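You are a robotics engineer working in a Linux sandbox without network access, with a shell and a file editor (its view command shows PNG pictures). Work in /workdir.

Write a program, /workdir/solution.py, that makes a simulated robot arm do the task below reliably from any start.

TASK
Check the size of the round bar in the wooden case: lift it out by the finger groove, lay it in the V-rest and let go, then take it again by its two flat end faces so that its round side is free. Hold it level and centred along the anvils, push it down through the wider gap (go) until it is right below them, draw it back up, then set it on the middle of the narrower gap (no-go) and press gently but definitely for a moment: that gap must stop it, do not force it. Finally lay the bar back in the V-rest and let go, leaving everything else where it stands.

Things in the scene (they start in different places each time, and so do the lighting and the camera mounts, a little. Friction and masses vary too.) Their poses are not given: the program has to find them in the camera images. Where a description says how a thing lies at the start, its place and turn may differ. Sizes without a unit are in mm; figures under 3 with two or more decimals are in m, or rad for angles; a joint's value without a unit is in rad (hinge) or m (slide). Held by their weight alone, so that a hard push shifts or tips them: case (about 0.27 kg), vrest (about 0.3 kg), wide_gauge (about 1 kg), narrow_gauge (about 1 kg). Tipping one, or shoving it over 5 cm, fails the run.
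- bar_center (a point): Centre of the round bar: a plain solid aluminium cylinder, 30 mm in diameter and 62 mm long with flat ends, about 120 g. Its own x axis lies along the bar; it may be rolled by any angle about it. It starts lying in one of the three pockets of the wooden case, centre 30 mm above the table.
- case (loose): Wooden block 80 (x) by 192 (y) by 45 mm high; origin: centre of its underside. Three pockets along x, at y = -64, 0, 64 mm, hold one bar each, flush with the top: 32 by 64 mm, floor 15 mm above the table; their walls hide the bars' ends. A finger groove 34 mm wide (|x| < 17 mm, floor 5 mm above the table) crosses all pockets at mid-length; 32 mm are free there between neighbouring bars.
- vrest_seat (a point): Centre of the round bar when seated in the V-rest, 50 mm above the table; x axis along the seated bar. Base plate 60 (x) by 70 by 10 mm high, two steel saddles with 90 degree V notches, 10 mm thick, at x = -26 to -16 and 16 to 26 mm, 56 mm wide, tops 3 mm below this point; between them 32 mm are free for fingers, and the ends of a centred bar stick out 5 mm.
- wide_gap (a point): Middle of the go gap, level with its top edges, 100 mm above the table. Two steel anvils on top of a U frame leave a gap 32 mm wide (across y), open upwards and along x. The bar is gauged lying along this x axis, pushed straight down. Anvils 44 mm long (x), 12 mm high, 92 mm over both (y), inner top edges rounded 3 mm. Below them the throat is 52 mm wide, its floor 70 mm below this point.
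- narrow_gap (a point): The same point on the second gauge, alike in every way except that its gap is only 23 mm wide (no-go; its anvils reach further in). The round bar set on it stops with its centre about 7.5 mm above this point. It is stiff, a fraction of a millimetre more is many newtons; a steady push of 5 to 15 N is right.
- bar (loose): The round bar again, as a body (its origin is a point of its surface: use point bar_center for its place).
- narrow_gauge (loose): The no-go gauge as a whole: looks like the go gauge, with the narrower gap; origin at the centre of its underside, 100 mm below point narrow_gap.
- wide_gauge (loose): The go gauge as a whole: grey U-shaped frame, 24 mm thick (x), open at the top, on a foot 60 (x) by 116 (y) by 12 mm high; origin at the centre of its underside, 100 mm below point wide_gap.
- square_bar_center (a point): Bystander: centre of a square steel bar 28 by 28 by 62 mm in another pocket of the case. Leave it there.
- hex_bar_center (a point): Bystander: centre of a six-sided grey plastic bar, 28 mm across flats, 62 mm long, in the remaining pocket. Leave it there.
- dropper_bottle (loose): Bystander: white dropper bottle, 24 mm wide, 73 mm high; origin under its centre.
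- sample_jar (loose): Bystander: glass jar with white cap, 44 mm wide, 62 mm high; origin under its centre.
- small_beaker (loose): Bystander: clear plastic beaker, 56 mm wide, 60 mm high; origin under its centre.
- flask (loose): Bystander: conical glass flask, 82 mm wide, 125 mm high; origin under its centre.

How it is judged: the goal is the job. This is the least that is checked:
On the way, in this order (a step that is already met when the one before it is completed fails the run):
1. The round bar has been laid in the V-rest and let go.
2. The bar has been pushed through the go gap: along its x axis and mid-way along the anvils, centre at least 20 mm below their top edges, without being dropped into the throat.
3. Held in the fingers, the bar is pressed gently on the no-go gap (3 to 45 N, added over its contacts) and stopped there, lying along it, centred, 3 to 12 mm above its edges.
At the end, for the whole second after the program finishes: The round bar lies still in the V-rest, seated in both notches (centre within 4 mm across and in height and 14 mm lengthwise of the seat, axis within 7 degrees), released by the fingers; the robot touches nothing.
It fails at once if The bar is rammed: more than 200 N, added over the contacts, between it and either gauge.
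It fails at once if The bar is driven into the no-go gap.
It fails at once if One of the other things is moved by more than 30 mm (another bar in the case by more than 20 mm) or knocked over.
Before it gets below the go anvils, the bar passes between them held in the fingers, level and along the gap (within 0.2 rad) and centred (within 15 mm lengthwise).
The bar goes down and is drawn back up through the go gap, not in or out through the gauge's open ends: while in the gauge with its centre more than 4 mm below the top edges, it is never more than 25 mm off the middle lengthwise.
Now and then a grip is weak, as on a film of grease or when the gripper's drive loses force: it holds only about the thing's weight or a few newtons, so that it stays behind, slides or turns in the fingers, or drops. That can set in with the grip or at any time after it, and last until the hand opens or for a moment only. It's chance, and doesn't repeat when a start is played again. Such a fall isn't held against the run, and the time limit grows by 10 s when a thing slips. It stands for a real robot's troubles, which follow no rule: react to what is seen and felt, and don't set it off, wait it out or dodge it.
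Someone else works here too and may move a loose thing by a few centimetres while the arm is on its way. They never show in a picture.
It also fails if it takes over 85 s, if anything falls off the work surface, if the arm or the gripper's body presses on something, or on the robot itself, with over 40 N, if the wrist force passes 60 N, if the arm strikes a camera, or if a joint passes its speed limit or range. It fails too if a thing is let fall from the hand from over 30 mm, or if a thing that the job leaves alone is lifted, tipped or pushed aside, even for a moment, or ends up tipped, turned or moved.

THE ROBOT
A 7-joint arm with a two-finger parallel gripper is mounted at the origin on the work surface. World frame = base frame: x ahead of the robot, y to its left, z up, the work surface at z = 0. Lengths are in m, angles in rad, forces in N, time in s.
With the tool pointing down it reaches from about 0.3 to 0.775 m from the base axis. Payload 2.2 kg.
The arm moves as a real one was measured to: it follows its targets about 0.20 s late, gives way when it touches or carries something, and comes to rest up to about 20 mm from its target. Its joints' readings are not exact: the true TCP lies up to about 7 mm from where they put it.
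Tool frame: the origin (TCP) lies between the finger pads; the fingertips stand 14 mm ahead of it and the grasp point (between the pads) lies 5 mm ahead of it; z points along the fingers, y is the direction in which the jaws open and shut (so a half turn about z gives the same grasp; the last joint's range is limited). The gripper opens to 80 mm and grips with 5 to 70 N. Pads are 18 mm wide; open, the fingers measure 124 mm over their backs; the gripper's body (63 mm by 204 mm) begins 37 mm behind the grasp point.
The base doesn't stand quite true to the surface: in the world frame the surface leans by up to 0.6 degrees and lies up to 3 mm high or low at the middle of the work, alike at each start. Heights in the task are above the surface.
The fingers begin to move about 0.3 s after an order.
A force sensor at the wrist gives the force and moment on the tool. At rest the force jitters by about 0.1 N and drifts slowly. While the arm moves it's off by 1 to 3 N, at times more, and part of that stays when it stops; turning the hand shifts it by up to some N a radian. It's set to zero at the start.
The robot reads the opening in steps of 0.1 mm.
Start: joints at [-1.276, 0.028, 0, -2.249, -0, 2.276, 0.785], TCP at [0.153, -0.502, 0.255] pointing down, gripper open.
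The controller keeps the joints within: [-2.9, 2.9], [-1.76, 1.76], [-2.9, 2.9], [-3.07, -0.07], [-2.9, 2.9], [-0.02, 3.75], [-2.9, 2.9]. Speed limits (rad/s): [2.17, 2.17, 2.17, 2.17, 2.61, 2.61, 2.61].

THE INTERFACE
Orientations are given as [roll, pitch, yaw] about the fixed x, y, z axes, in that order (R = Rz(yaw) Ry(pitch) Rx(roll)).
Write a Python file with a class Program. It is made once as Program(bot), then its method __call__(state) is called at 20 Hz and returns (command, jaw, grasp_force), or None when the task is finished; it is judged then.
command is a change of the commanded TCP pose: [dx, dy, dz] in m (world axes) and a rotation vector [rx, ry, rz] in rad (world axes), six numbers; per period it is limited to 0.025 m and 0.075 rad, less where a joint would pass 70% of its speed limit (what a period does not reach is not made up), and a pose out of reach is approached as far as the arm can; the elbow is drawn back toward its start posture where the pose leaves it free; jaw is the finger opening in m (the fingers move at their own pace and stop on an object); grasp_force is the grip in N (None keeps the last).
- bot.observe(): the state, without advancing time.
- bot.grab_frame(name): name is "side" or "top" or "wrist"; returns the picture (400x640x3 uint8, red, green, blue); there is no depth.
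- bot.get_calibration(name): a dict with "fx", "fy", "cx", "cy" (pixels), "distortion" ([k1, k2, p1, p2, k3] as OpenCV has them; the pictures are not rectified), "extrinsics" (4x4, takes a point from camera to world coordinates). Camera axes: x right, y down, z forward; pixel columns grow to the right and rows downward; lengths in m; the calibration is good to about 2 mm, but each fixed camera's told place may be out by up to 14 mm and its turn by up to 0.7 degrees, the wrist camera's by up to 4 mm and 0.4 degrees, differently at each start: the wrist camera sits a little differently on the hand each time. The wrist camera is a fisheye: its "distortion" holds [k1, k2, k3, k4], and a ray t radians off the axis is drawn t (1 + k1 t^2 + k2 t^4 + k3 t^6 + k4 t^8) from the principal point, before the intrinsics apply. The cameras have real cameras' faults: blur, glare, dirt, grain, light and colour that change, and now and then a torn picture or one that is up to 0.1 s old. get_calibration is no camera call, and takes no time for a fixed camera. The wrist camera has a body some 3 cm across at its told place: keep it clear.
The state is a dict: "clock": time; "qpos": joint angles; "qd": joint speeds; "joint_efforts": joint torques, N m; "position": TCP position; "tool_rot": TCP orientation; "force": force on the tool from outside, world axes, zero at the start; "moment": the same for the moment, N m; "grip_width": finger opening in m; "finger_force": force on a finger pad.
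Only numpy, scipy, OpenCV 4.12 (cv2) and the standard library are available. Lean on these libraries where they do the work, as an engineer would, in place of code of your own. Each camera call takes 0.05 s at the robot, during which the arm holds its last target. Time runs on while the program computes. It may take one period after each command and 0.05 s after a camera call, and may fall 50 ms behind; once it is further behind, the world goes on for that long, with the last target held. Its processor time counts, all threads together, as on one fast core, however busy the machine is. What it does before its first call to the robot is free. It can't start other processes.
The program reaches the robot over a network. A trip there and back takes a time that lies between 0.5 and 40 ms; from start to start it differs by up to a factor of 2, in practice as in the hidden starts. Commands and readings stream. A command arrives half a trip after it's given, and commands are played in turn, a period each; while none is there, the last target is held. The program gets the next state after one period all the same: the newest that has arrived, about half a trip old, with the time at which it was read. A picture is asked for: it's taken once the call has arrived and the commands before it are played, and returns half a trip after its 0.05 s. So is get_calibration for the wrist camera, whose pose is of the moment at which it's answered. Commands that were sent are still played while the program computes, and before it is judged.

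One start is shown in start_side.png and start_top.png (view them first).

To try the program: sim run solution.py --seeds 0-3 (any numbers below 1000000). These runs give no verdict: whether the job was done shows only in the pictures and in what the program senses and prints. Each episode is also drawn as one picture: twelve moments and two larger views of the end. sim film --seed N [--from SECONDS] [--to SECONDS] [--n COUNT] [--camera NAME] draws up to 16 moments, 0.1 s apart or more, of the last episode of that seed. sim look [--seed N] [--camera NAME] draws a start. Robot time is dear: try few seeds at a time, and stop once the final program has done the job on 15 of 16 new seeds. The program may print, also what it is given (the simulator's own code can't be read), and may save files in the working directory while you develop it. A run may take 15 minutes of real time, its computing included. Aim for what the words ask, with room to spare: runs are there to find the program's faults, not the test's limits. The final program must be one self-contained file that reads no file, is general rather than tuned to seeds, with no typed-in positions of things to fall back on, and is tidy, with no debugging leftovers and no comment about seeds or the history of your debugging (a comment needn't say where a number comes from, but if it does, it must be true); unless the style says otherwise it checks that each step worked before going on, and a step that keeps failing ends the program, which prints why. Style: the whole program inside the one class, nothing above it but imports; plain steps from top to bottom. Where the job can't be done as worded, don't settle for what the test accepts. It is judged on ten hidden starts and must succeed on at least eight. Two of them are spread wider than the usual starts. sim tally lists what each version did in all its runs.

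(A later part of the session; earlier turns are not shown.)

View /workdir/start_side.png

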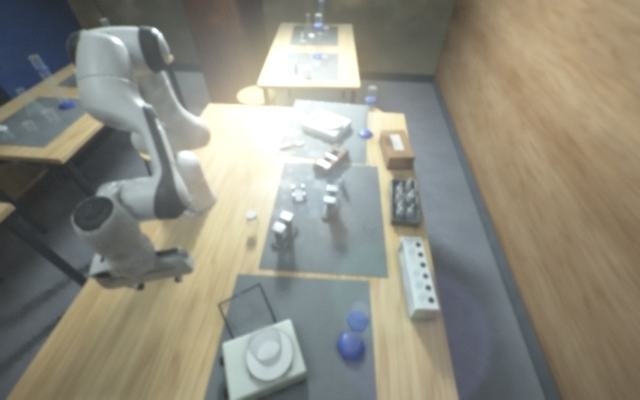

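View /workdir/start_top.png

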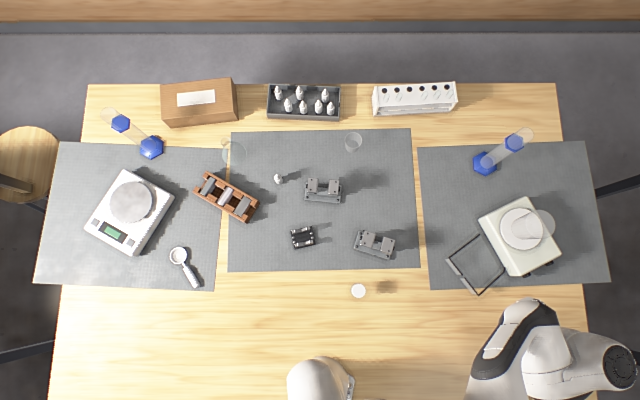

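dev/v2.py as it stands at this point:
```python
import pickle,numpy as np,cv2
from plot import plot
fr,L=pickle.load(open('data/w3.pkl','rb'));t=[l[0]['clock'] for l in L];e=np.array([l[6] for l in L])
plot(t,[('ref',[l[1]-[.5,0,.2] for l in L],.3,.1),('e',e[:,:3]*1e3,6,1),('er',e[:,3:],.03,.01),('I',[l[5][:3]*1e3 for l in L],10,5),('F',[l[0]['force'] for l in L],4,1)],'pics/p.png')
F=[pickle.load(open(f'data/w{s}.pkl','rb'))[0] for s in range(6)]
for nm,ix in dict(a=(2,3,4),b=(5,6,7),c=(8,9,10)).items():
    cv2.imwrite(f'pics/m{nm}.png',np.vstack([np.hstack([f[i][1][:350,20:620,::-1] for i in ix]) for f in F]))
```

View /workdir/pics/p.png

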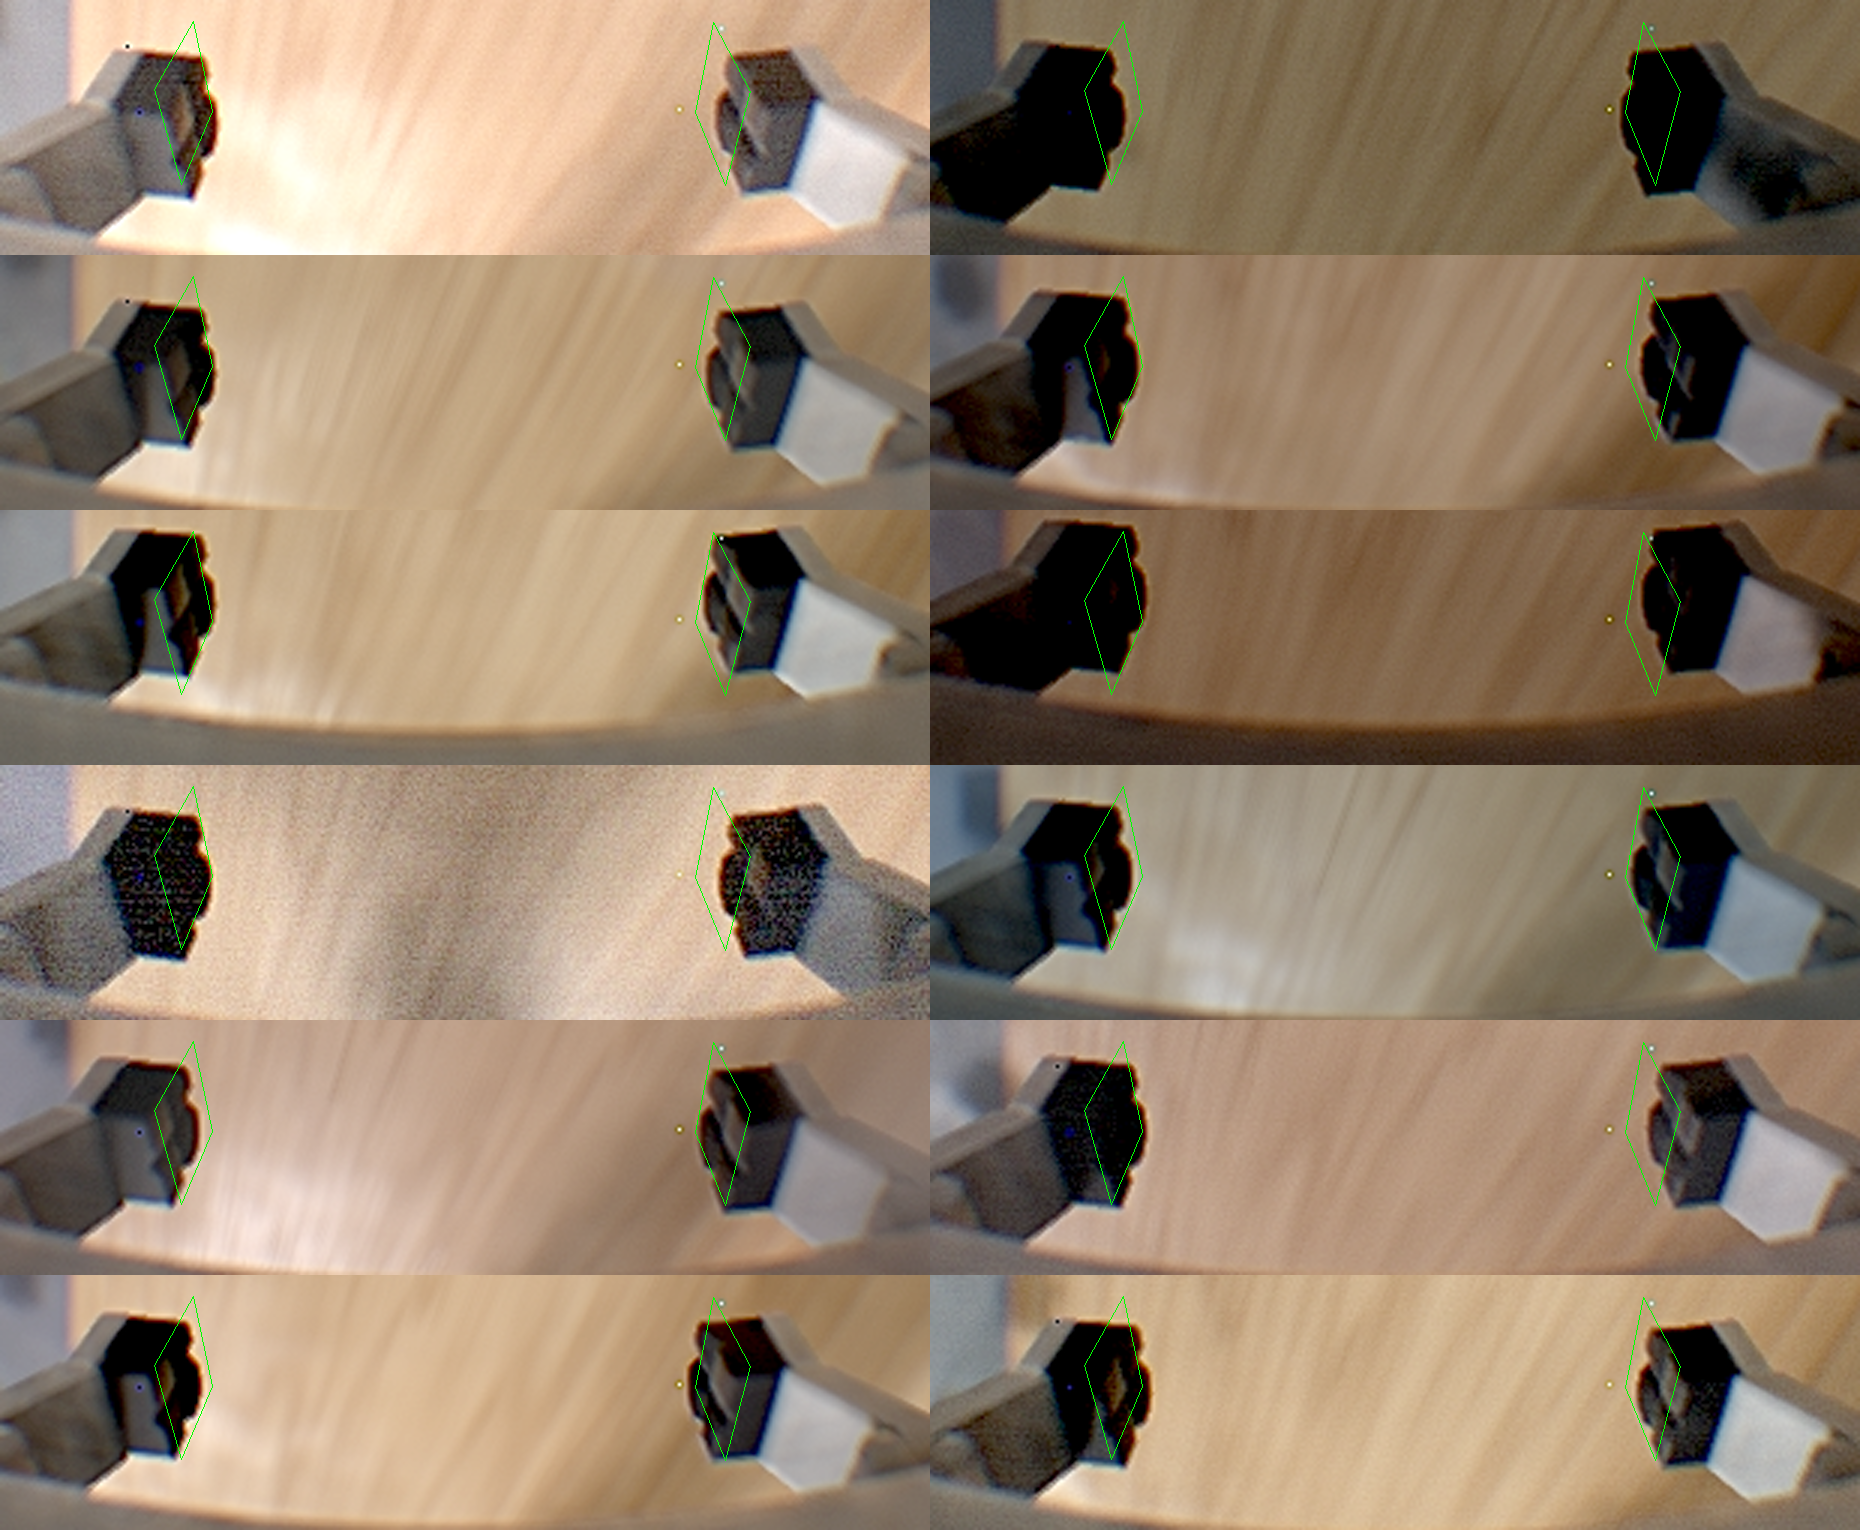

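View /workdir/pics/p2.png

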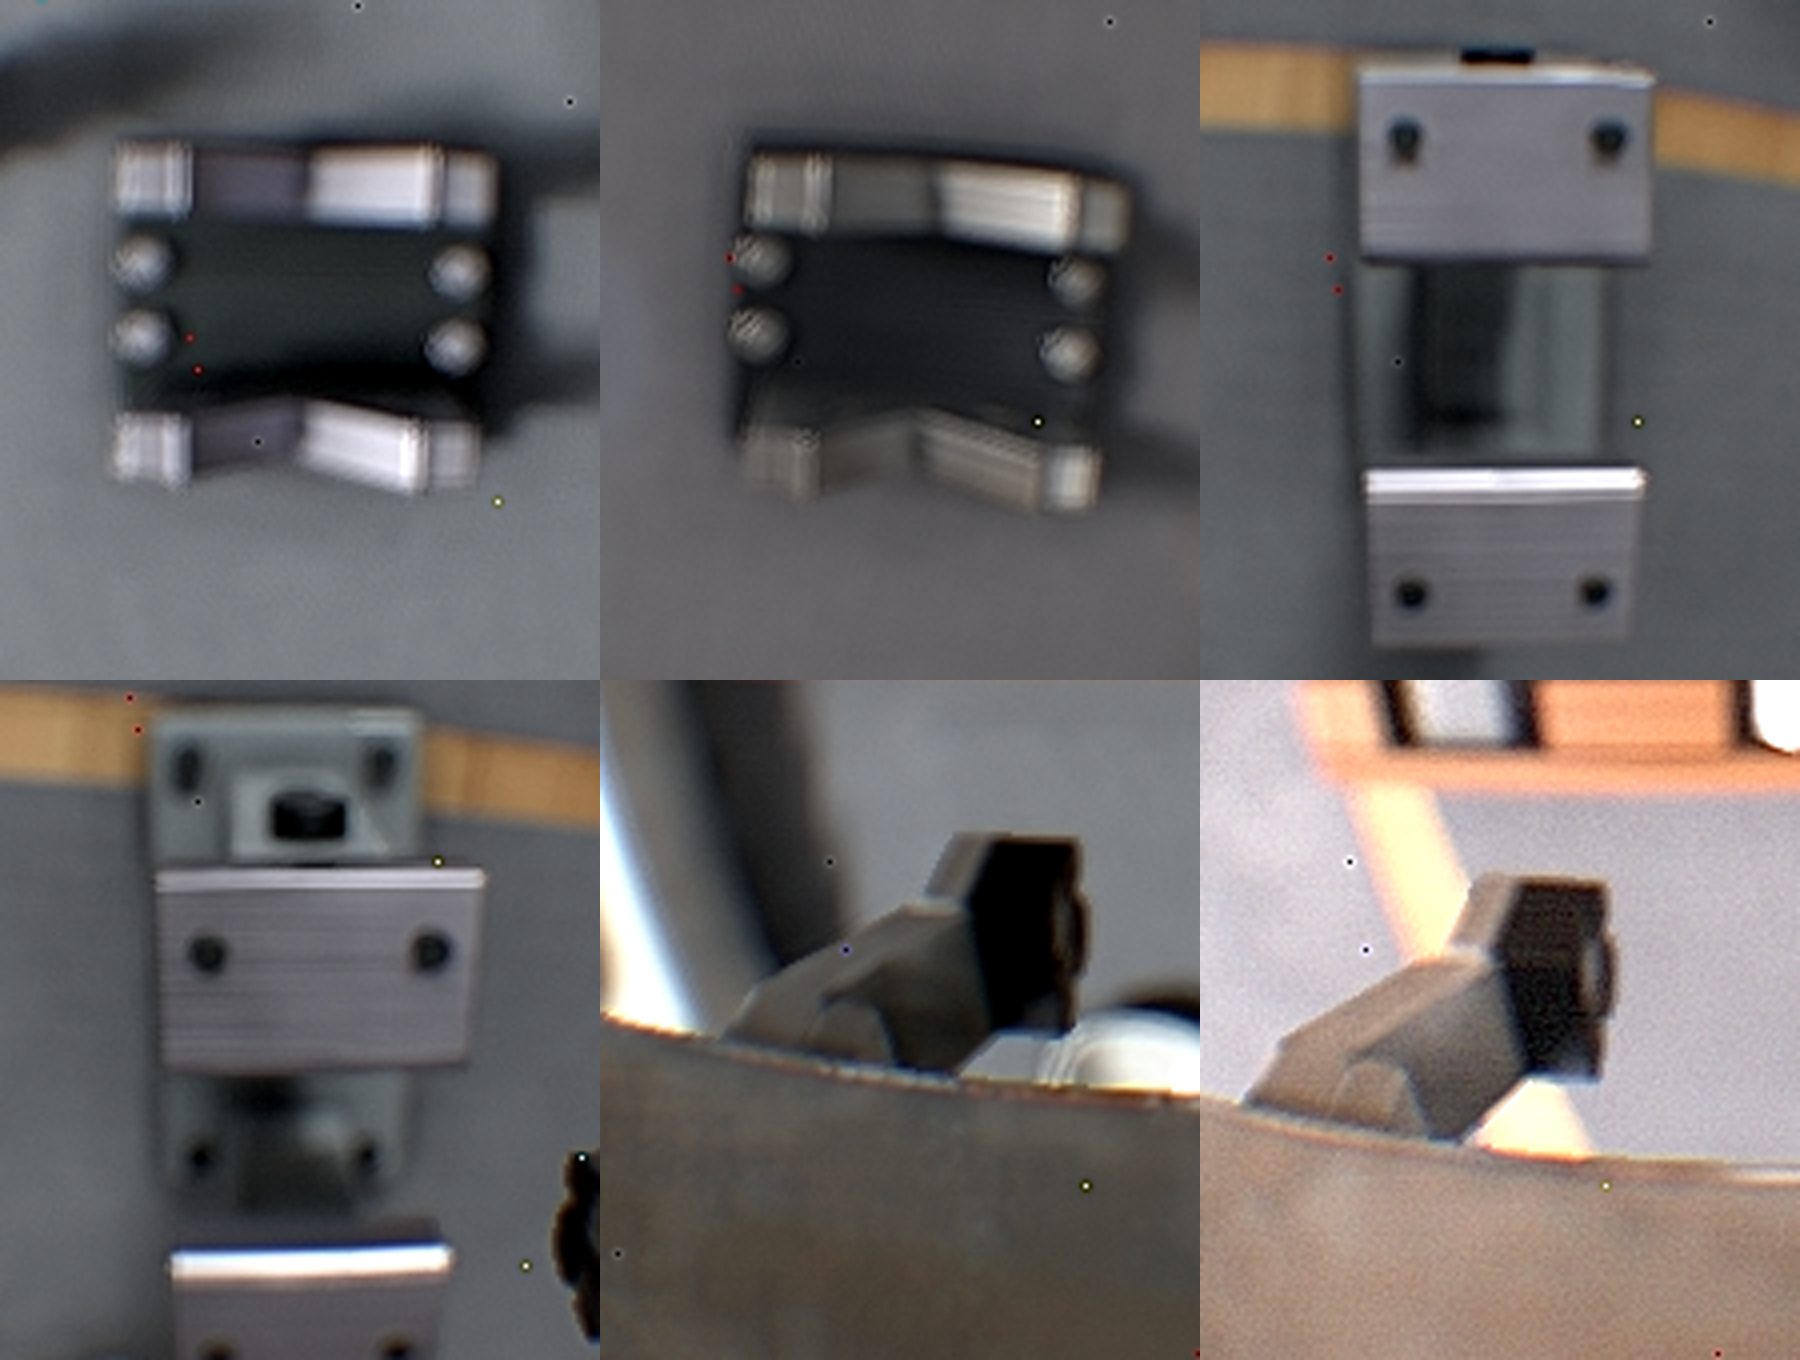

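```bash
cd /workdir; cat > dev/head.py <<'E'
from types import SimpleNamespace

import cv2
import numpy as np
from scipy.spatial.transform import Rotation


class Program:
E
cat > dev/vision.py <<'E'

    # ------------------------------------------------------------------ geometry

    @staticmethod
    def pose(position=(0, 0, 0), roll=0.0, pitch=0.0, yaw=0.0):
        T = np.eye(4)
        T[:3, :3] = Rotation.from_euler("xyz", [roll, pitch, yaw]).as_matrix()
        T[:3, 3] = position
        return T

    @staticmethod
    def apply(T, points):
        return np.asarray(points, float) @ T[:3, :3].T + T[:3, 3]

    @staticmethod
    def yaw_of(T):
        return np.arctan2(T[1, 0], T[0, 0])

    @staticmethod
    def difference(A, B):
        """Shift and rotation vector, in world axes, that take pose B to pose A."""
        return np.r_[A[:3, 3] - B[:3, 3], Rotation.from_matrix(A[:3, :3] @ B[:3, :3].T).as_rotvec()]

    @staticmethod
    def displaced(T, change):
        """Pose T after a shift and a rotation vector in world axes."""
        moved = T.copy()
        moved[:3, 3] += change[:3]
        moved[:3, :3] = Rotation.from_rotvec(change[3:]).as_matrix() @ T[:3, :3]
        return moved

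    # ------------------------------------------------------------------ edge models

    @staticmethod
    def line(a, b, side=0):
        """Edge pieces [start, end, side]. Seen from above, side 1 is brighter on the left, -1 on the right, 0 either."""
        points = np.linspace(a, b, max(1, round(np.linalg.norm(np.subtract(b, a)) / 7)) + 1)
        return np.c_[points[:-1], points[1:], np.full(len(points) - 1, side)]

    @staticmethod
    def screw(x, y, z, radius, side):
        """Edge pieces round a screw head; side 1 is a bright head, -1 a dark one."""
        turn = np.linspace(0, 2 * np.pi, 7) + np.pi / 6
        points = np.c_[x + 1.1 * radius * np.cos(turn), y + 1.1 * radius * np.sin(turn), np.full(7, z)]
        return np.c_[points[:-1], points[1:], np.full(6, side)]

    @staticmethod
    def model(edges, boxes, height, mirrors=((1, 1), (1, -1), (-1, 1), (-1, -1))):
        """Mirror edges and solid boxes (mm, z from the table) into a model in m with its origin at that height."""
        edges, boxes = np.vstack(edges), np.reshape(boxes, (-1, 2, 3))
        ends = np.vstack([edges[:, :6].reshape(-1, 2, 3) * [a, b, 1] for a, b in mirrors])
        solids = np.vstack([np.sort(boxes * [a, b, 1], axis=1) for a, b in mirrors])
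        return SimpleNamespace(ends=(ends - [0, 0, height]) / 1000, height=height / 1000,
                               side=np.concatenate([edges[:, 6] * a * b for a, b in mirrors]),
                               boxes=(solids - [0, 0, height]) / 1000, is_bar=False)

    def build_models(self):
        line, screw = self.line, self.screw
        case = [line((40, 0, 45), (40, 96, 45)), line((17, 96, 45), (40, 96, 45)),
                line((17, 16, 45), (17, 48, 45), -1), line((17, 80, 45), (17, 96, 45), -1),
                line((32, 0, 45), (32, 16, 45)), line((32, 48, 45), (32, 80, 45))]
        case += [line((17, y, 45), (32, y, 45)) for y in (16, 48, 80)]
        rest = [line((30, 0, 10), (30, 35, 10), -1), line((0, 35, 10), (30, 35, 10), 1),
                line((16, 28, 47), (26, 28, 47)), line((16, 0, 28.8), (26, 0, 28.8)), screw(7.5, 29, 12, 4, 1)]
        for x, side in ((16, -1), (26, 0)):
            rest += [line((x, 0, 28.8), (x, 18.2, 47), side), line((x, 18.2, 47), (x, 28, 47), side)]
        self.models = {
            "case": self.model(case, [(32, 0, 0, 40, 96, 45), (17, 16, 0, 40, 48, 45), (17, 80, 0, 40, 96, 45)], 30),
            "rest": self.model(rest, [(0, 0, 0, 30, 35, 10), (16, 0, 0, 26, 28, 28), (16, 9, 0, 26, 28, 37),
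                                      (16, 18, 0, 26, 28, 47)], 50)}
        for name, gap in (("go", 32), ("no-go", 23)):
            gauge = [line((22, gap / 2 + 2, 100), (22, 46, 100)), line((0, 46, 99), (22, 46, 99)),
                     line((0, gap / 2, 97.5), (22, gap / 2, 97.5), 1), screw(14, 36, 100.5, 2.7, -1),
                     line((30, 0, 12), (30, 58, 12)), line((0, 58, 12), (30, 58, 12)), screw(22, 50, 13, 3.5, -1)]
            self.models[name] = self.model(gauge, [(0, gap / 2 + 1.5, 88, 22, 45, 99), (0, 26, 0, 12, 44, 88),
                                                   (0, 0, 0, 12, 44, 30)], 100)
        pads = [line((8, 42, 13), (8, 48, 13), 1), line((-8, 42, -3), (-8, 47, -3), -1),
                line((-2.5, 40, 7.5), (-5.5, 40, 4), -1), line((1.5, 40, 10.5), (-2.5, 40, 7.5), -1)]
        self.models["pads"] = self.model(pads, [], 0, ((1, 1), (1, -1)))
        self.models["bar"] = SimpleNamespace(boxes=np.zeros((0, 2, 3)), height=self.RADIUS, is_bar=True)

    def bar_outline(self, eye):
        """The bar's two contour lines and the visible parts of its rims, seen from a point in its own frame."""
        facing = np.arctan2(eye[2], eye[1])
        spread = np.arccos(self.RADIUS / np.hypot(eye[1], eye[2]))
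        along = np.linspace(-self.LENGTH / 2, self.LENGTH / 2, 10)
        curves = [(along, np.full(10, facing + sign * spread)) for sign in (1, -1)]
        for x in along[[0, -1]]:
            arc = np.pi if eye[0] / x > 1 else spread
            curves.append((np.full(9, x), facing + np.linspace(-arc, arc, 9)))
        curves = [np.c_[x, self.RADIUS * np.cos(turn), self.RADIUS * np.sin(turn)] for x, turn in curves]
        ends = np.vstack([np.stack([curve[:-1], curve[1:]], 1) for curve in curves])
        return ends, np.zeros(len(ends))

    def visible_edges(self, view, model, T):
        """The model's edge pieces at pose T that neither the thing itself nor the view's blockers hide."""
        eye = view.camera[:3, 3]
        if model.is_bar:
            ends, side = self.bar_outline(self.apply(np.linalg.inv(T), eye))
        else:
            ends, side = model.ends, model.side
        ends = self.apply(T, ends)
        middle = ends.mean(1)
        pixels = self.project(view, middle)
        seen = np.all((pixels > 6) & (pixels < np.array(view.image.shape[1::-1]) - 7), axis=1)
        for frame, boxes in [(T, model.boxes)] + view.blockers:
            inverse = np.linalg.inv(frame)
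            start = self.apply(inverse, middle)[:, None, None]
            ray = self.apply(inverse, eye) - start + 1e-9
            crossings = (boxes - start) / ray
            enter, leave = np.maximum(crossings.min(2).max(2), 0), np.minimum(crossings.max(2).min(2), 1)
            seen &= ~np.any((leave - enter) * np.linalg.norm(ray[:, 0], axis=2) > 0.0015, axis=1)
        return ends[seen], side[seen]

    # ------------------------------------------------------------------ finding things in pictures

    @staticmethod
    def make_view(picture, lens, camera, fisheye, blockers=()):
        """A picture without its stuck pixels, with its lens, its pose and the boxes that block its sight."""
        median = cv2.medianBlur(picture, 3)
        image = np.where(cv2.absdiff(picture, median) > 40, median, picture) if fisheye else picture
        image = cv2.GaussianBlur(image.astype(np.float32), (0, 0), 0.8 if fisheye else 0.6)
        return SimpleNamespace(image=image, lens=lens, camera=camera, fisheye=fisheye, blockers=list(blockers),
                               floor=0.15 * float(image[::8, ::8].mean()) + 2)

    @staticmethod
    def project(view, points):
        lens = view.lens
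        local = (points - view.camera[:3, 3]) @ view.camera[:3, :3]
        if view.fisheye:
            radius = np.hypot(local[..., 0], local[..., 1]) + 1e-9
            angle = np.arctan2(radius, local[..., 2])
            scale = angle * np.polyval(np.r_[lens["distortion"][3::-1], 1], angle ** 2) / radius
        else:
            scale = 1 / local[..., 2]
        return local[..., :2] * scale[..., None] * [lens["fx"], lens["fy"]] + [lens["cx"], lens["cy"]]

    def sample(self, view, points):
        """The picture's colours at a two-dimensional array of world points."""
        return cv2.remap(view.image, self.project(view, points).astype(np.float32), None, cv2.INTER_LINEAR,
                         borderMode=cv2.BORDER_REPLICATE)

    def search(self, view, model, T, reach, turns, cell, count=1):
        """The poses, shifted level from T by up to reach (x, y) and turned, whose edges best match the picture.

        The picture is projected onto level planes, so that a level shift of the model is a shift of the planes.
        """
        eye, spacing = view.camera[:3, 3], 0.0125
        templates = []
        for turn in turns:
            ends, side = self.visible_edges(view, model, self.displaced(T, [0, 0, 0, 0, 0, turn]))
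            plane = np.round((ends[..., 2].mean(1) - T[2, 3]) / spacing)
            flat = eye + (ends - eye) * ((T[2, 3] + plane[:, None] * spacing - eye[2]) / (ends[..., 2] - eye[2]))[..., None]
            run = flat[:, 1] - flat[:, 0]
            bright = np.round((np.arctan2(run[:, 1], run[:, 0]) / np.pi + np.where(side < 0, -0.5, 0.5)) * 12)
            offsets = np.round((flat.mean(1) - T[:3, 3])[:, :2] / cell).astype(int)
            templates.append((zip(plane, bright % np.where(side == 0, 12, 24), side != 0), offsets))
        border = max(np.abs(offsets).max(initial=0) for _, offsets in templates) + 1
        half = np.round(np.multiply(reach, [1, 1]) / cell).astype(int)
        grid = np.stack(np.meshgrid(*[np.arange(-n - border, n + border + 1) * cell for n in half], [0],
                                    indexing="ij"), -1)[:, :, 0] + T[:3, 3]
        gradients, fields = {}, {}

        def field(plane, direction, signed):
            if plane not in gradients:
                image = np.log(self.sample(view, grid + [0, 0, plane * spacing]) + view.floor)
                gx, gy = cv2.Sobel(image, -1, 0, 1), cv2.Sobel(image, -1, 1, 0)
                xx, yy, xy, x, y = (cv2.transform(a, np.ones((1, 3))) for a in (gx * gx, gy * gy, gx * gy, gx, gy))
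                power = xx + yy
                norm = power + 0.5 * cv2.GaussianBlur(power, (0, 0), 2) + 6 * np.median(power[::4, ::4]) + 0.01
                gradients[plane] = (xx - yy) / norm, 2 * xy / norm, x / np.sqrt(3 * norm), y / np.sqrt(3 * norm)
            a, b, x, y = gradients[plane]
            angle = direction * np.pi / 12
            if signed:
                return cv2.addWeighted(x, np.cos(angle), y, np.sin(angle), 0)
            return cv2.addWeighted(a, np.cos(2 * angle), b, np.sin(2 * angle), 0)

        rows, columns = 2 * half + 1
        scores = np.zeros((len(turns), rows, columns), np.float32)
        for score, (keys, offsets) in zip(scores, templates):
            for key, (i, j) in zip(keys, offsets + border):
                if key not in fields:
                    fields[key] = field(*key)
                score += fields[key][i:i + rows, j:j + columns]
            score /= max(len(offsets), 10)
        best, found = scores.max(0), []
        for _ in range(count):
            i, j = np.unravel_index(best.argmax(), best.shape)
            change = [(i - half[0]) * cell, (j - half[1]) * cell, 0, 0, 0, turns[scores[:, i, j].argmax()]]
            found.append((float(best[i, j]), self.displaced(T, change)))
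            cv2.circle(best, (int(j), int(i)), round(0.05 / cell), -1, -1)
        return found

    def refine(self, views, model, T, prior, sigma):
        """Fit pose T to the pictures' edges, held to the prior pose with these standard deviations.

        Returns the pose and the share of the model's visible edges that were found in place.
        """
        steps = np.arange(-6, 6.01, 0.5)
        stiffness = 1 / np.square(sigma)
        for width in (3.0, 2.5, 2.0, 1.5, 1.2, 1.2):
            rows, offsets, weights = [], [], []
            for view in views:
                ends, side = self.visible_edges(view, model, T)
                if len(ends) < 4:
                    continue
                pixels = self.project(view, ends)
                run = pixels[:, 1] - pixels[:, 0]
                normal = run[:, ::-1] * [1, -1] / (np.linalg.norm(run, axis=1, keepdims=True) + 1e-9)
                along = pixels[:, :1] + run[:, None] * np.linspace(0.15, 0.85, 4)[:, None]
                spots = along[:, :, None] + normal[:, None, None] * steps[:, None]
                colours = cv2.remap(view.image, spots.reshape(len(ends), -1, 2).astype(np.float32), None,
                                    cv2.INTER_LINEAR).reshape(len(ends), 4, -1, 3).mean(1)
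                slope = colours[:, 2:] - colours[:, :-2]
                strength = np.linalg.norm(slope, axis=2) * (side[:, None] * slope.sum(2) >= 0)
                left, peak, right = strength[:, :-2], strength[:, 1:-1], strength[:, 2:]
                place = steps[2:-2] + 0.25 * (right - left) / np.maximum(2 * peak - left - right, 1e-6)
                contrast = peak / (colours[:, 2:-2].mean(2) + view.floor)
                merit = (peak >= left) * (peak > right) * contrast / (contrast + 0.05) * np.exp(-0.5 * (place / width) ** 2)
                merit *= np.sqrt(peak / (peak.max(1, keepdims=True) + 1e-6))
                pick = np.arange(len(ends)), merit.argmax(1)
                middle = ends.mean(1)
                motions = np.stack([np.broadcast_to(axis, middle.shape) for axis in np.eye(3)]
                                   + [np.cross(axis, middle - T[:3, 3]) for axis in np.eye(3)])
                flow = (self.project(view, middle + 1e-5 * motions) - self.project(view, middle)) / 1e-5
                rows.append(np.sum(flow * normal, axis=2).T)
                offsets.append(np.clip(place[pick], -6, 6))
                weights.append(merit[pick])
            if not rows:
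                return T, 0.0
            rows, offsets, weights = np.vstack(rows), np.concatenate(offsets), np.concatenate(weights)
            change = np.zeros(6)
            for _ in range(4):
                robust = weights / (1 + ((offsets - rows @ change) / (0.6 * width)) ** 2)
                change = np.linalg.solve(rows.T * robust @ rows + np.diag(stiffness),
                                         rows.T @ (robust * offsets) + stiffness * self.difference(prior, T))
            T = self.displaced(T, change)
        return T, float(weights.mean())
E
cat > dev/tv.py <<'E'
import pickle,time,sys,numpy as np,cv2
np.set_printoptions(precision=2,suppress=True,linewidth=220);cv2.setNumThreads(1)
exec(open('dev/head.py').read()+"    RADIUS,LENGTH=.015,.062\n"+open('dev/vision.py').read())
P=Program();P.build_models()
def draw(v,m,T,z=3,half=100,others=()):
    c=P.project(v,T[:3,3]);A=np.array([[z,0,z*(half-c[0])],[0,z,z*(half-c[1])]])
    im=v.image/max(np.percentile(v.image,97),1);o=cv2.warpAffine((255*np.clip(im,0,1)**.7).astype('u1')[...,::-1],A,(int(2*half*z),)*2,flags=cv2.INTER_CUBIC)
    for m,T in [(m,T)]+list(others):
      e,s=P.visible_edges(v,m,T)
      for a in P.project(v,e):
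        a=a+(a.mean(0)-a)*.4;a=((a*z+A[:,2])*16).astype(int);cv2.line(o,tuple(a[0]),tuple(a[1]),(0,255,0),1,16,4)
    return o
def sheet(T,n,name='pics/p.png'):
    T=T+[T[0]*0]*(-len(T)%n);cv2.imwrite(name,np.vstack([np.hstack(T[i:i+n]) for i in range(0,len(T),n)]))
def tool(st): return P.pose(st['position'],*st['tool_rot'])
HAND=np.array([[[-32,-104,-120],[32,104,-32]]])*1e-3
def wview(f,fix=np.zeros(6)):
    w=f[3]['grip_width']/2;H=tool(f[3]);mount=np.linalg.inv(H)@f[2]['extrinsics'];mount[:3,3]-=fix[:3]
    B=np.vstack([HAND,[[[-.011,w-.002,-.035],[.011,w+.022,.015]],[[-.011,-w-.022,-.035],[.011,-w+.002,.015]]]])
    return P.make_view(f[1],f[2],H@mount,True,[(H,B)])
E
cat > dev/t1.py <<'E'
exec(open('dev/tv.py').read())
T=[]
for s in range(5):
    fr=pickle.load(open(f'data/w{s}.pkl','rb'))[0]
    for k,f in enumerate(fr[2:]):
        kind,b=f[4];v=wview(f);res=[]
        for name in dict(case=['case'],vrest=['rest'],gauge=['go','no-go'])[kind]:
            m=P.models[name];T0=P.pose([b[1],b[2],m.height],yaw=b[3]);t=time.process_time()
            sc,T1=P.search(v,m,T0,.05,np.arange(-.3,.31,.05),.0015)[0];t1=time.process_time()
            T2,q=P.refine([v],m,T1,T1,[.02,.02,.006,.008,.008,.2]);t2=time.process_time()
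            print(s,k,name,'%.2f %.2f'%(sc,q),(T2[:3,3]-[0,0,m.height])*1e3,Rotation.from_matrix(T2[:3,:3]).as_euler('xyz',degrees=True),'%.2f %.2f'%(t1-t,t2-t1));res.append((q,m,T2))
        q,m,T2=max(res,key=lambda r:r[0])
        if k in(1,4,6,7):T.append(draw(v,m,T2,*((1.5,150) if k==1 else (3,75) if k==4 else (2.25,100))))
sheet(T,4)
E
OMP_NUM_THREADS=1 python3 dev/t1.py
```

View /workdir/pics/p.png

```text
0 0 case 0.57 0.62 [585.44 191.45   5.22] [ 0.02  0.02 -8.4 ] 0.03 0.01
0 1 case 0.45 0.54 [585.19 193.55   7.22] [-0.    0.04 -8.13] 0.02 0.01
0 2 case 0.55 0.56 [584.61 191.87   4.57] [-0.03 -0.1  -8.5 ] 0.02 0.01
0 3 rest 0.46 0.56 [444.21  12.82   3.57] [ -0.01   0.07 -10.3 ] 0.02 0.01
0 4 rest 0.47 0.48 [443.41  13.62   3.7 ] [-0.01  0.25 -9.62] 0.02 0.01
0 5 rest 0.45 0.46 [446.44  10.02   1.26] [  0.05   0.   -10.3 ] 0.02 0.01
0 6 go 0.53 0.59 [ 547.26 -112.87    6.67] [-0.12 -0.    6.36] 0.02 0.01
0 6 no-go 0.50 0.52 [ 547.02 -114.21    5.12] [0.44 0.02 6.71] 0.02 0.01
0 7 go 0.53 0.51 [ 546.17 -111.98    3.61] [-0.47 -0.19  6.64] 0.02 0.01
0 7 no-go 0.40 0.47 [ 546.26 -112.02    3.53] [-0.44 -0.03  6.77] 0.02 0.01
0 8 go 0.48 0.49 [ 591.98 -294.92    3.6 ] [ 0.35  0.04 21.64] 0.02 0.01
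0 8 no-go 0.49 0.57 [ 591.6  -293.35    5.68] [ 0.05  0.1  22.2 ] 0.02 0.01
0 9 go 0.42 0.39 [ 589.8  -294.71   -1.77] [-0.11 -0.06 22.29] 0.02 0.01
0 9 no-go 0.48 0.51 [ 590.45 -293.1     5.53] [-0.37  0.09 21.56] 0.02 0.01
1 0 case 0.46 0.63 [474.98 199.97   6.84] [-0.06 -0.06 12.64] 0.02 0.01
1 1 case 0.40 0.50 [472.88 201.93   5.65] [-0.22 -0.05 13.17] 0.02 0.01
1 2 case 0.45 0.59 [472.58 199.96   4.17] [-0.16 -0.2  12.45] 0.02 0.01
1 3 rest 0.39 0.49 [ 510.48 -102.95    2.92] [-0.01 -0.08 -5.6 ] 0.02 0.01
1 4 rest 0.40 0.43 [ 511.04 -101.74    3.7 ] [ 0.01 -0.07 -4.52] 0.02 0.01
1 5 rest 0.44 0.52 [ 509.29 -106.38    2.24] [-0.01 -0.12 -5.78] 0.02 0.01
1 6 go 0.36 0.45 [644.2  -48.34   5.21] [-0.61 -0.14  9.54] 0.02 0.01
1 6 no-go 0.36 0.53 [644.21 -48.42   5.32] [-0.58 -0.14  9.53] 0.02 0.01
1 7 go 0.46 0.53 [643.18 -50.17  -0.99] [-0.62 -0.62  8.95] 0.02 0.01
1 7 no-go 0.48 0.55 [642.94 -49.93   0.02] [-0.6  -0.74  8.91] 0.02 0.01
1 8 go 0.42 0.50 [ 607.79 -258.3     4.52] [ -0.49  -0.13 -10.94] 0.02 0.01
1 8 no-go 0.34 0.50 [ 607.83 -257.9     4.66] [ -0.65  -0.26 -10.88] 0.02 0.01
1 9 go 0.43 0.50 [ 607.73 -256.74    3.89] [ -0.44  -0.39 -11.6 ] 0.02 0.01
1 9 no-go 0.33 0.49 [ 607.71 -256.61    4.76] [ -0.42  -0.32 -11.67] 0.02 0.01
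2 0 case 0.64 0.63 [599.87 280.12   2.12] [-0.12 -0.   -6.23] 0.02 0.01
2 1 case 0.61 0.56 [598.69 281.23   2.62] [-0.   -0.04 -6.08] 0.02 0.01
2 2 case 0.59 0.56 [599.38 279.62   2.71] [-0.15 -0.25 -6.36] 0.02 0.01
2 3 rest 0.50 0.57 [462.97  -9.59  -1.18] [-0.15 -0.15  7.12] 0.02 0.01
2 4 rest 0.57 0.55 [462.13  -7.4    0.11] [-0.11  0.1   7.35] 0.02 0.01
2 5 rest 0.46 0.57 [467.07  -8.57   1.2 ] [-0.02  0.02  7.23] 0.02 0.01
2 6 go 0.46 0.48 [ 566.   -390.1     3.41] [-0.14  0.32 18.12] 0.02 0.01
2 6 no-go 0.53 0.54 [ 566.15 -390.24    3.67] [-0.08  0.37 18.02] 0.02 0.01
2 7 go 0.48 0.47 [ 564.57 -389.4     3.41] [-0.24 -0.08 18.03] 0.02 0.01
2 7 no-go 0.51 0.51 [ 564.5  -389.62    2.21] [-0.24 -0.06 18.28] 0.02 0.01
2 8 go 0.55 0.54 [ 628.18 -129.41    1.32] [ 0.04  0.15 -0.44] 0.02 0.01
2 8 no-go 0.53 0.51 [ 628.21 -129.48    1.59] [ 0.07  0.18 -0.39] 0.02 0.01
2 9 go 0.48 0.49 [ 628.43 -126.35    4.43] [-0.56  0.1  -0.41] 0.02 0.01
2 9 no-go 0.39 0.42 [ 627.74 -127.34    2.3 ] [-0.17 -0.14 -0.74] 0.02 0.01
3 0 case 0.55 0.63 [449.36 250.86   4.71] [ -0.06  -0.01 -13.43] 0.02 0.01
3 1 case 0.48 0.56 [447.36 250.6    4.63] [  0.07  -0.09 -13.05] 0.02 0.01
3 2 case 0.58 0.63 [447.59 251.5    3.35] [ -0.17  -0.04 -13.39] 0.02 0.01
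3 3 rest 0.55 0.63 [507.37 -87.06   2.76] [0.07 0.1  7.82] 0.02 0.01
3 4 rest 0.52 0.51 [506.62 -86.34   2.31] [0.03 0.07 7.67] 0.02 0.01
3 5 rest 0.47 0.57 [507.3  -84.86   2.39] [ 0.01 -0.06  8.  ] 0.02 0.01
3 6 go 0.37 0.44 [ 693.16 -127.89    1.48] [-0.03 -0.24 -1.78] 0.02 0.01
3 6 no-go 0.45 0.45 [ 693.04 -127.69    1.11] [-0.09 -0.22 -1.96] 0.02 0.01
3 7 go 0.31 0.38 [ 691.41 -127.87    0.61] [ 0.31  0.06 -2.95] 0.02 0.01
3 7 no-go 0.37 0.43 [ 691.72 -127.5     3.21] [ 0.11  0.21 -2.69] 0.02 0.01
3 8 go 0.48 0.52 [ 440.32 -252.31    1.63] [  0.01  -0.16 -10.54] 0.02 0.01
3 8 no-go 0.45 0.48 [ 440.85 -252.68    3.59] [ -0.09  -0.05 -10.01] 0.02 0.01
3 9 go 0.35 0.46 [ 440.84 -252.04    5.33] [  0.42  -0.1  -10.78] 0.02 0.01
3 9 no-go 0.30 0.41 [ 440.59 -252.25    3.84] [  0.44   0.02 -10.67] 0.02 0.01
4 0 case 0.63 0.65 [516.37 332.67   2.25] [  0.01  -0.05 -30.18] 0.02 0.01
4 1 case 0.61 0.58 [513.61 331.42   1.  ] [  0.09   0.06 -30.  ] 0.02 0.01
4 2 case 0.62 0.58 [515.8  332.04   0.67] [  0.11  -0.02 -30.03] 0.02 0.01
4 3 rest 0.42 0.53 [558.11  50.55  -2.55] [  0.05  -0.01 -15.57] 0.02 0.01
4 4 rest 0.45 0.45 [557.91  51.     1.48] [  0.01   0.04 -15.74] 0.02 0.01
4 5 rest 0.54 0.59 [558.02  50.26  -3.95] [  0.08  -0.14 -15.97] 0.02 0.01
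4 6 go 0.56 0.53 [ 504.6  -366.56   -2.78] [-0.57  0.08  6.53] 0.02 0.01
4 6 no-go 0.55 0.51 [ 504.64 -366.72   -2.02] [-0.52  0.05  6.63] 0.02 0.01
4 7 go 0.47 0.47 [ 504.87 -364.6     1.37] [0.04 0.05 7.05] 0.02 0.01
4 7 no-go 0.42 0.42 [ 504.86 -366.49   -2.14] [0.35 0.07 7.16] 0.02 0.01
4 8 go 0.52 0.52 [596.97 -86.43  -1.28] [ 0.7  -0.35 -0.92] 0.02 0.01
4 8 no-go 0.59 0.53 [597.37 -84.62   2.14] [-0.1  -0.29 -0.78] 0.02 0.01
4 9 go 0.43 0.42 [597.19 -84.58   4.17] [ 0.31 -0.06 -0.66] 0.02 0.01
4 9 no-go 0.45 0.43 [596.78 -84.02   1.35] [-0.01 -0.21 -1.11] 0.02 0.01
```

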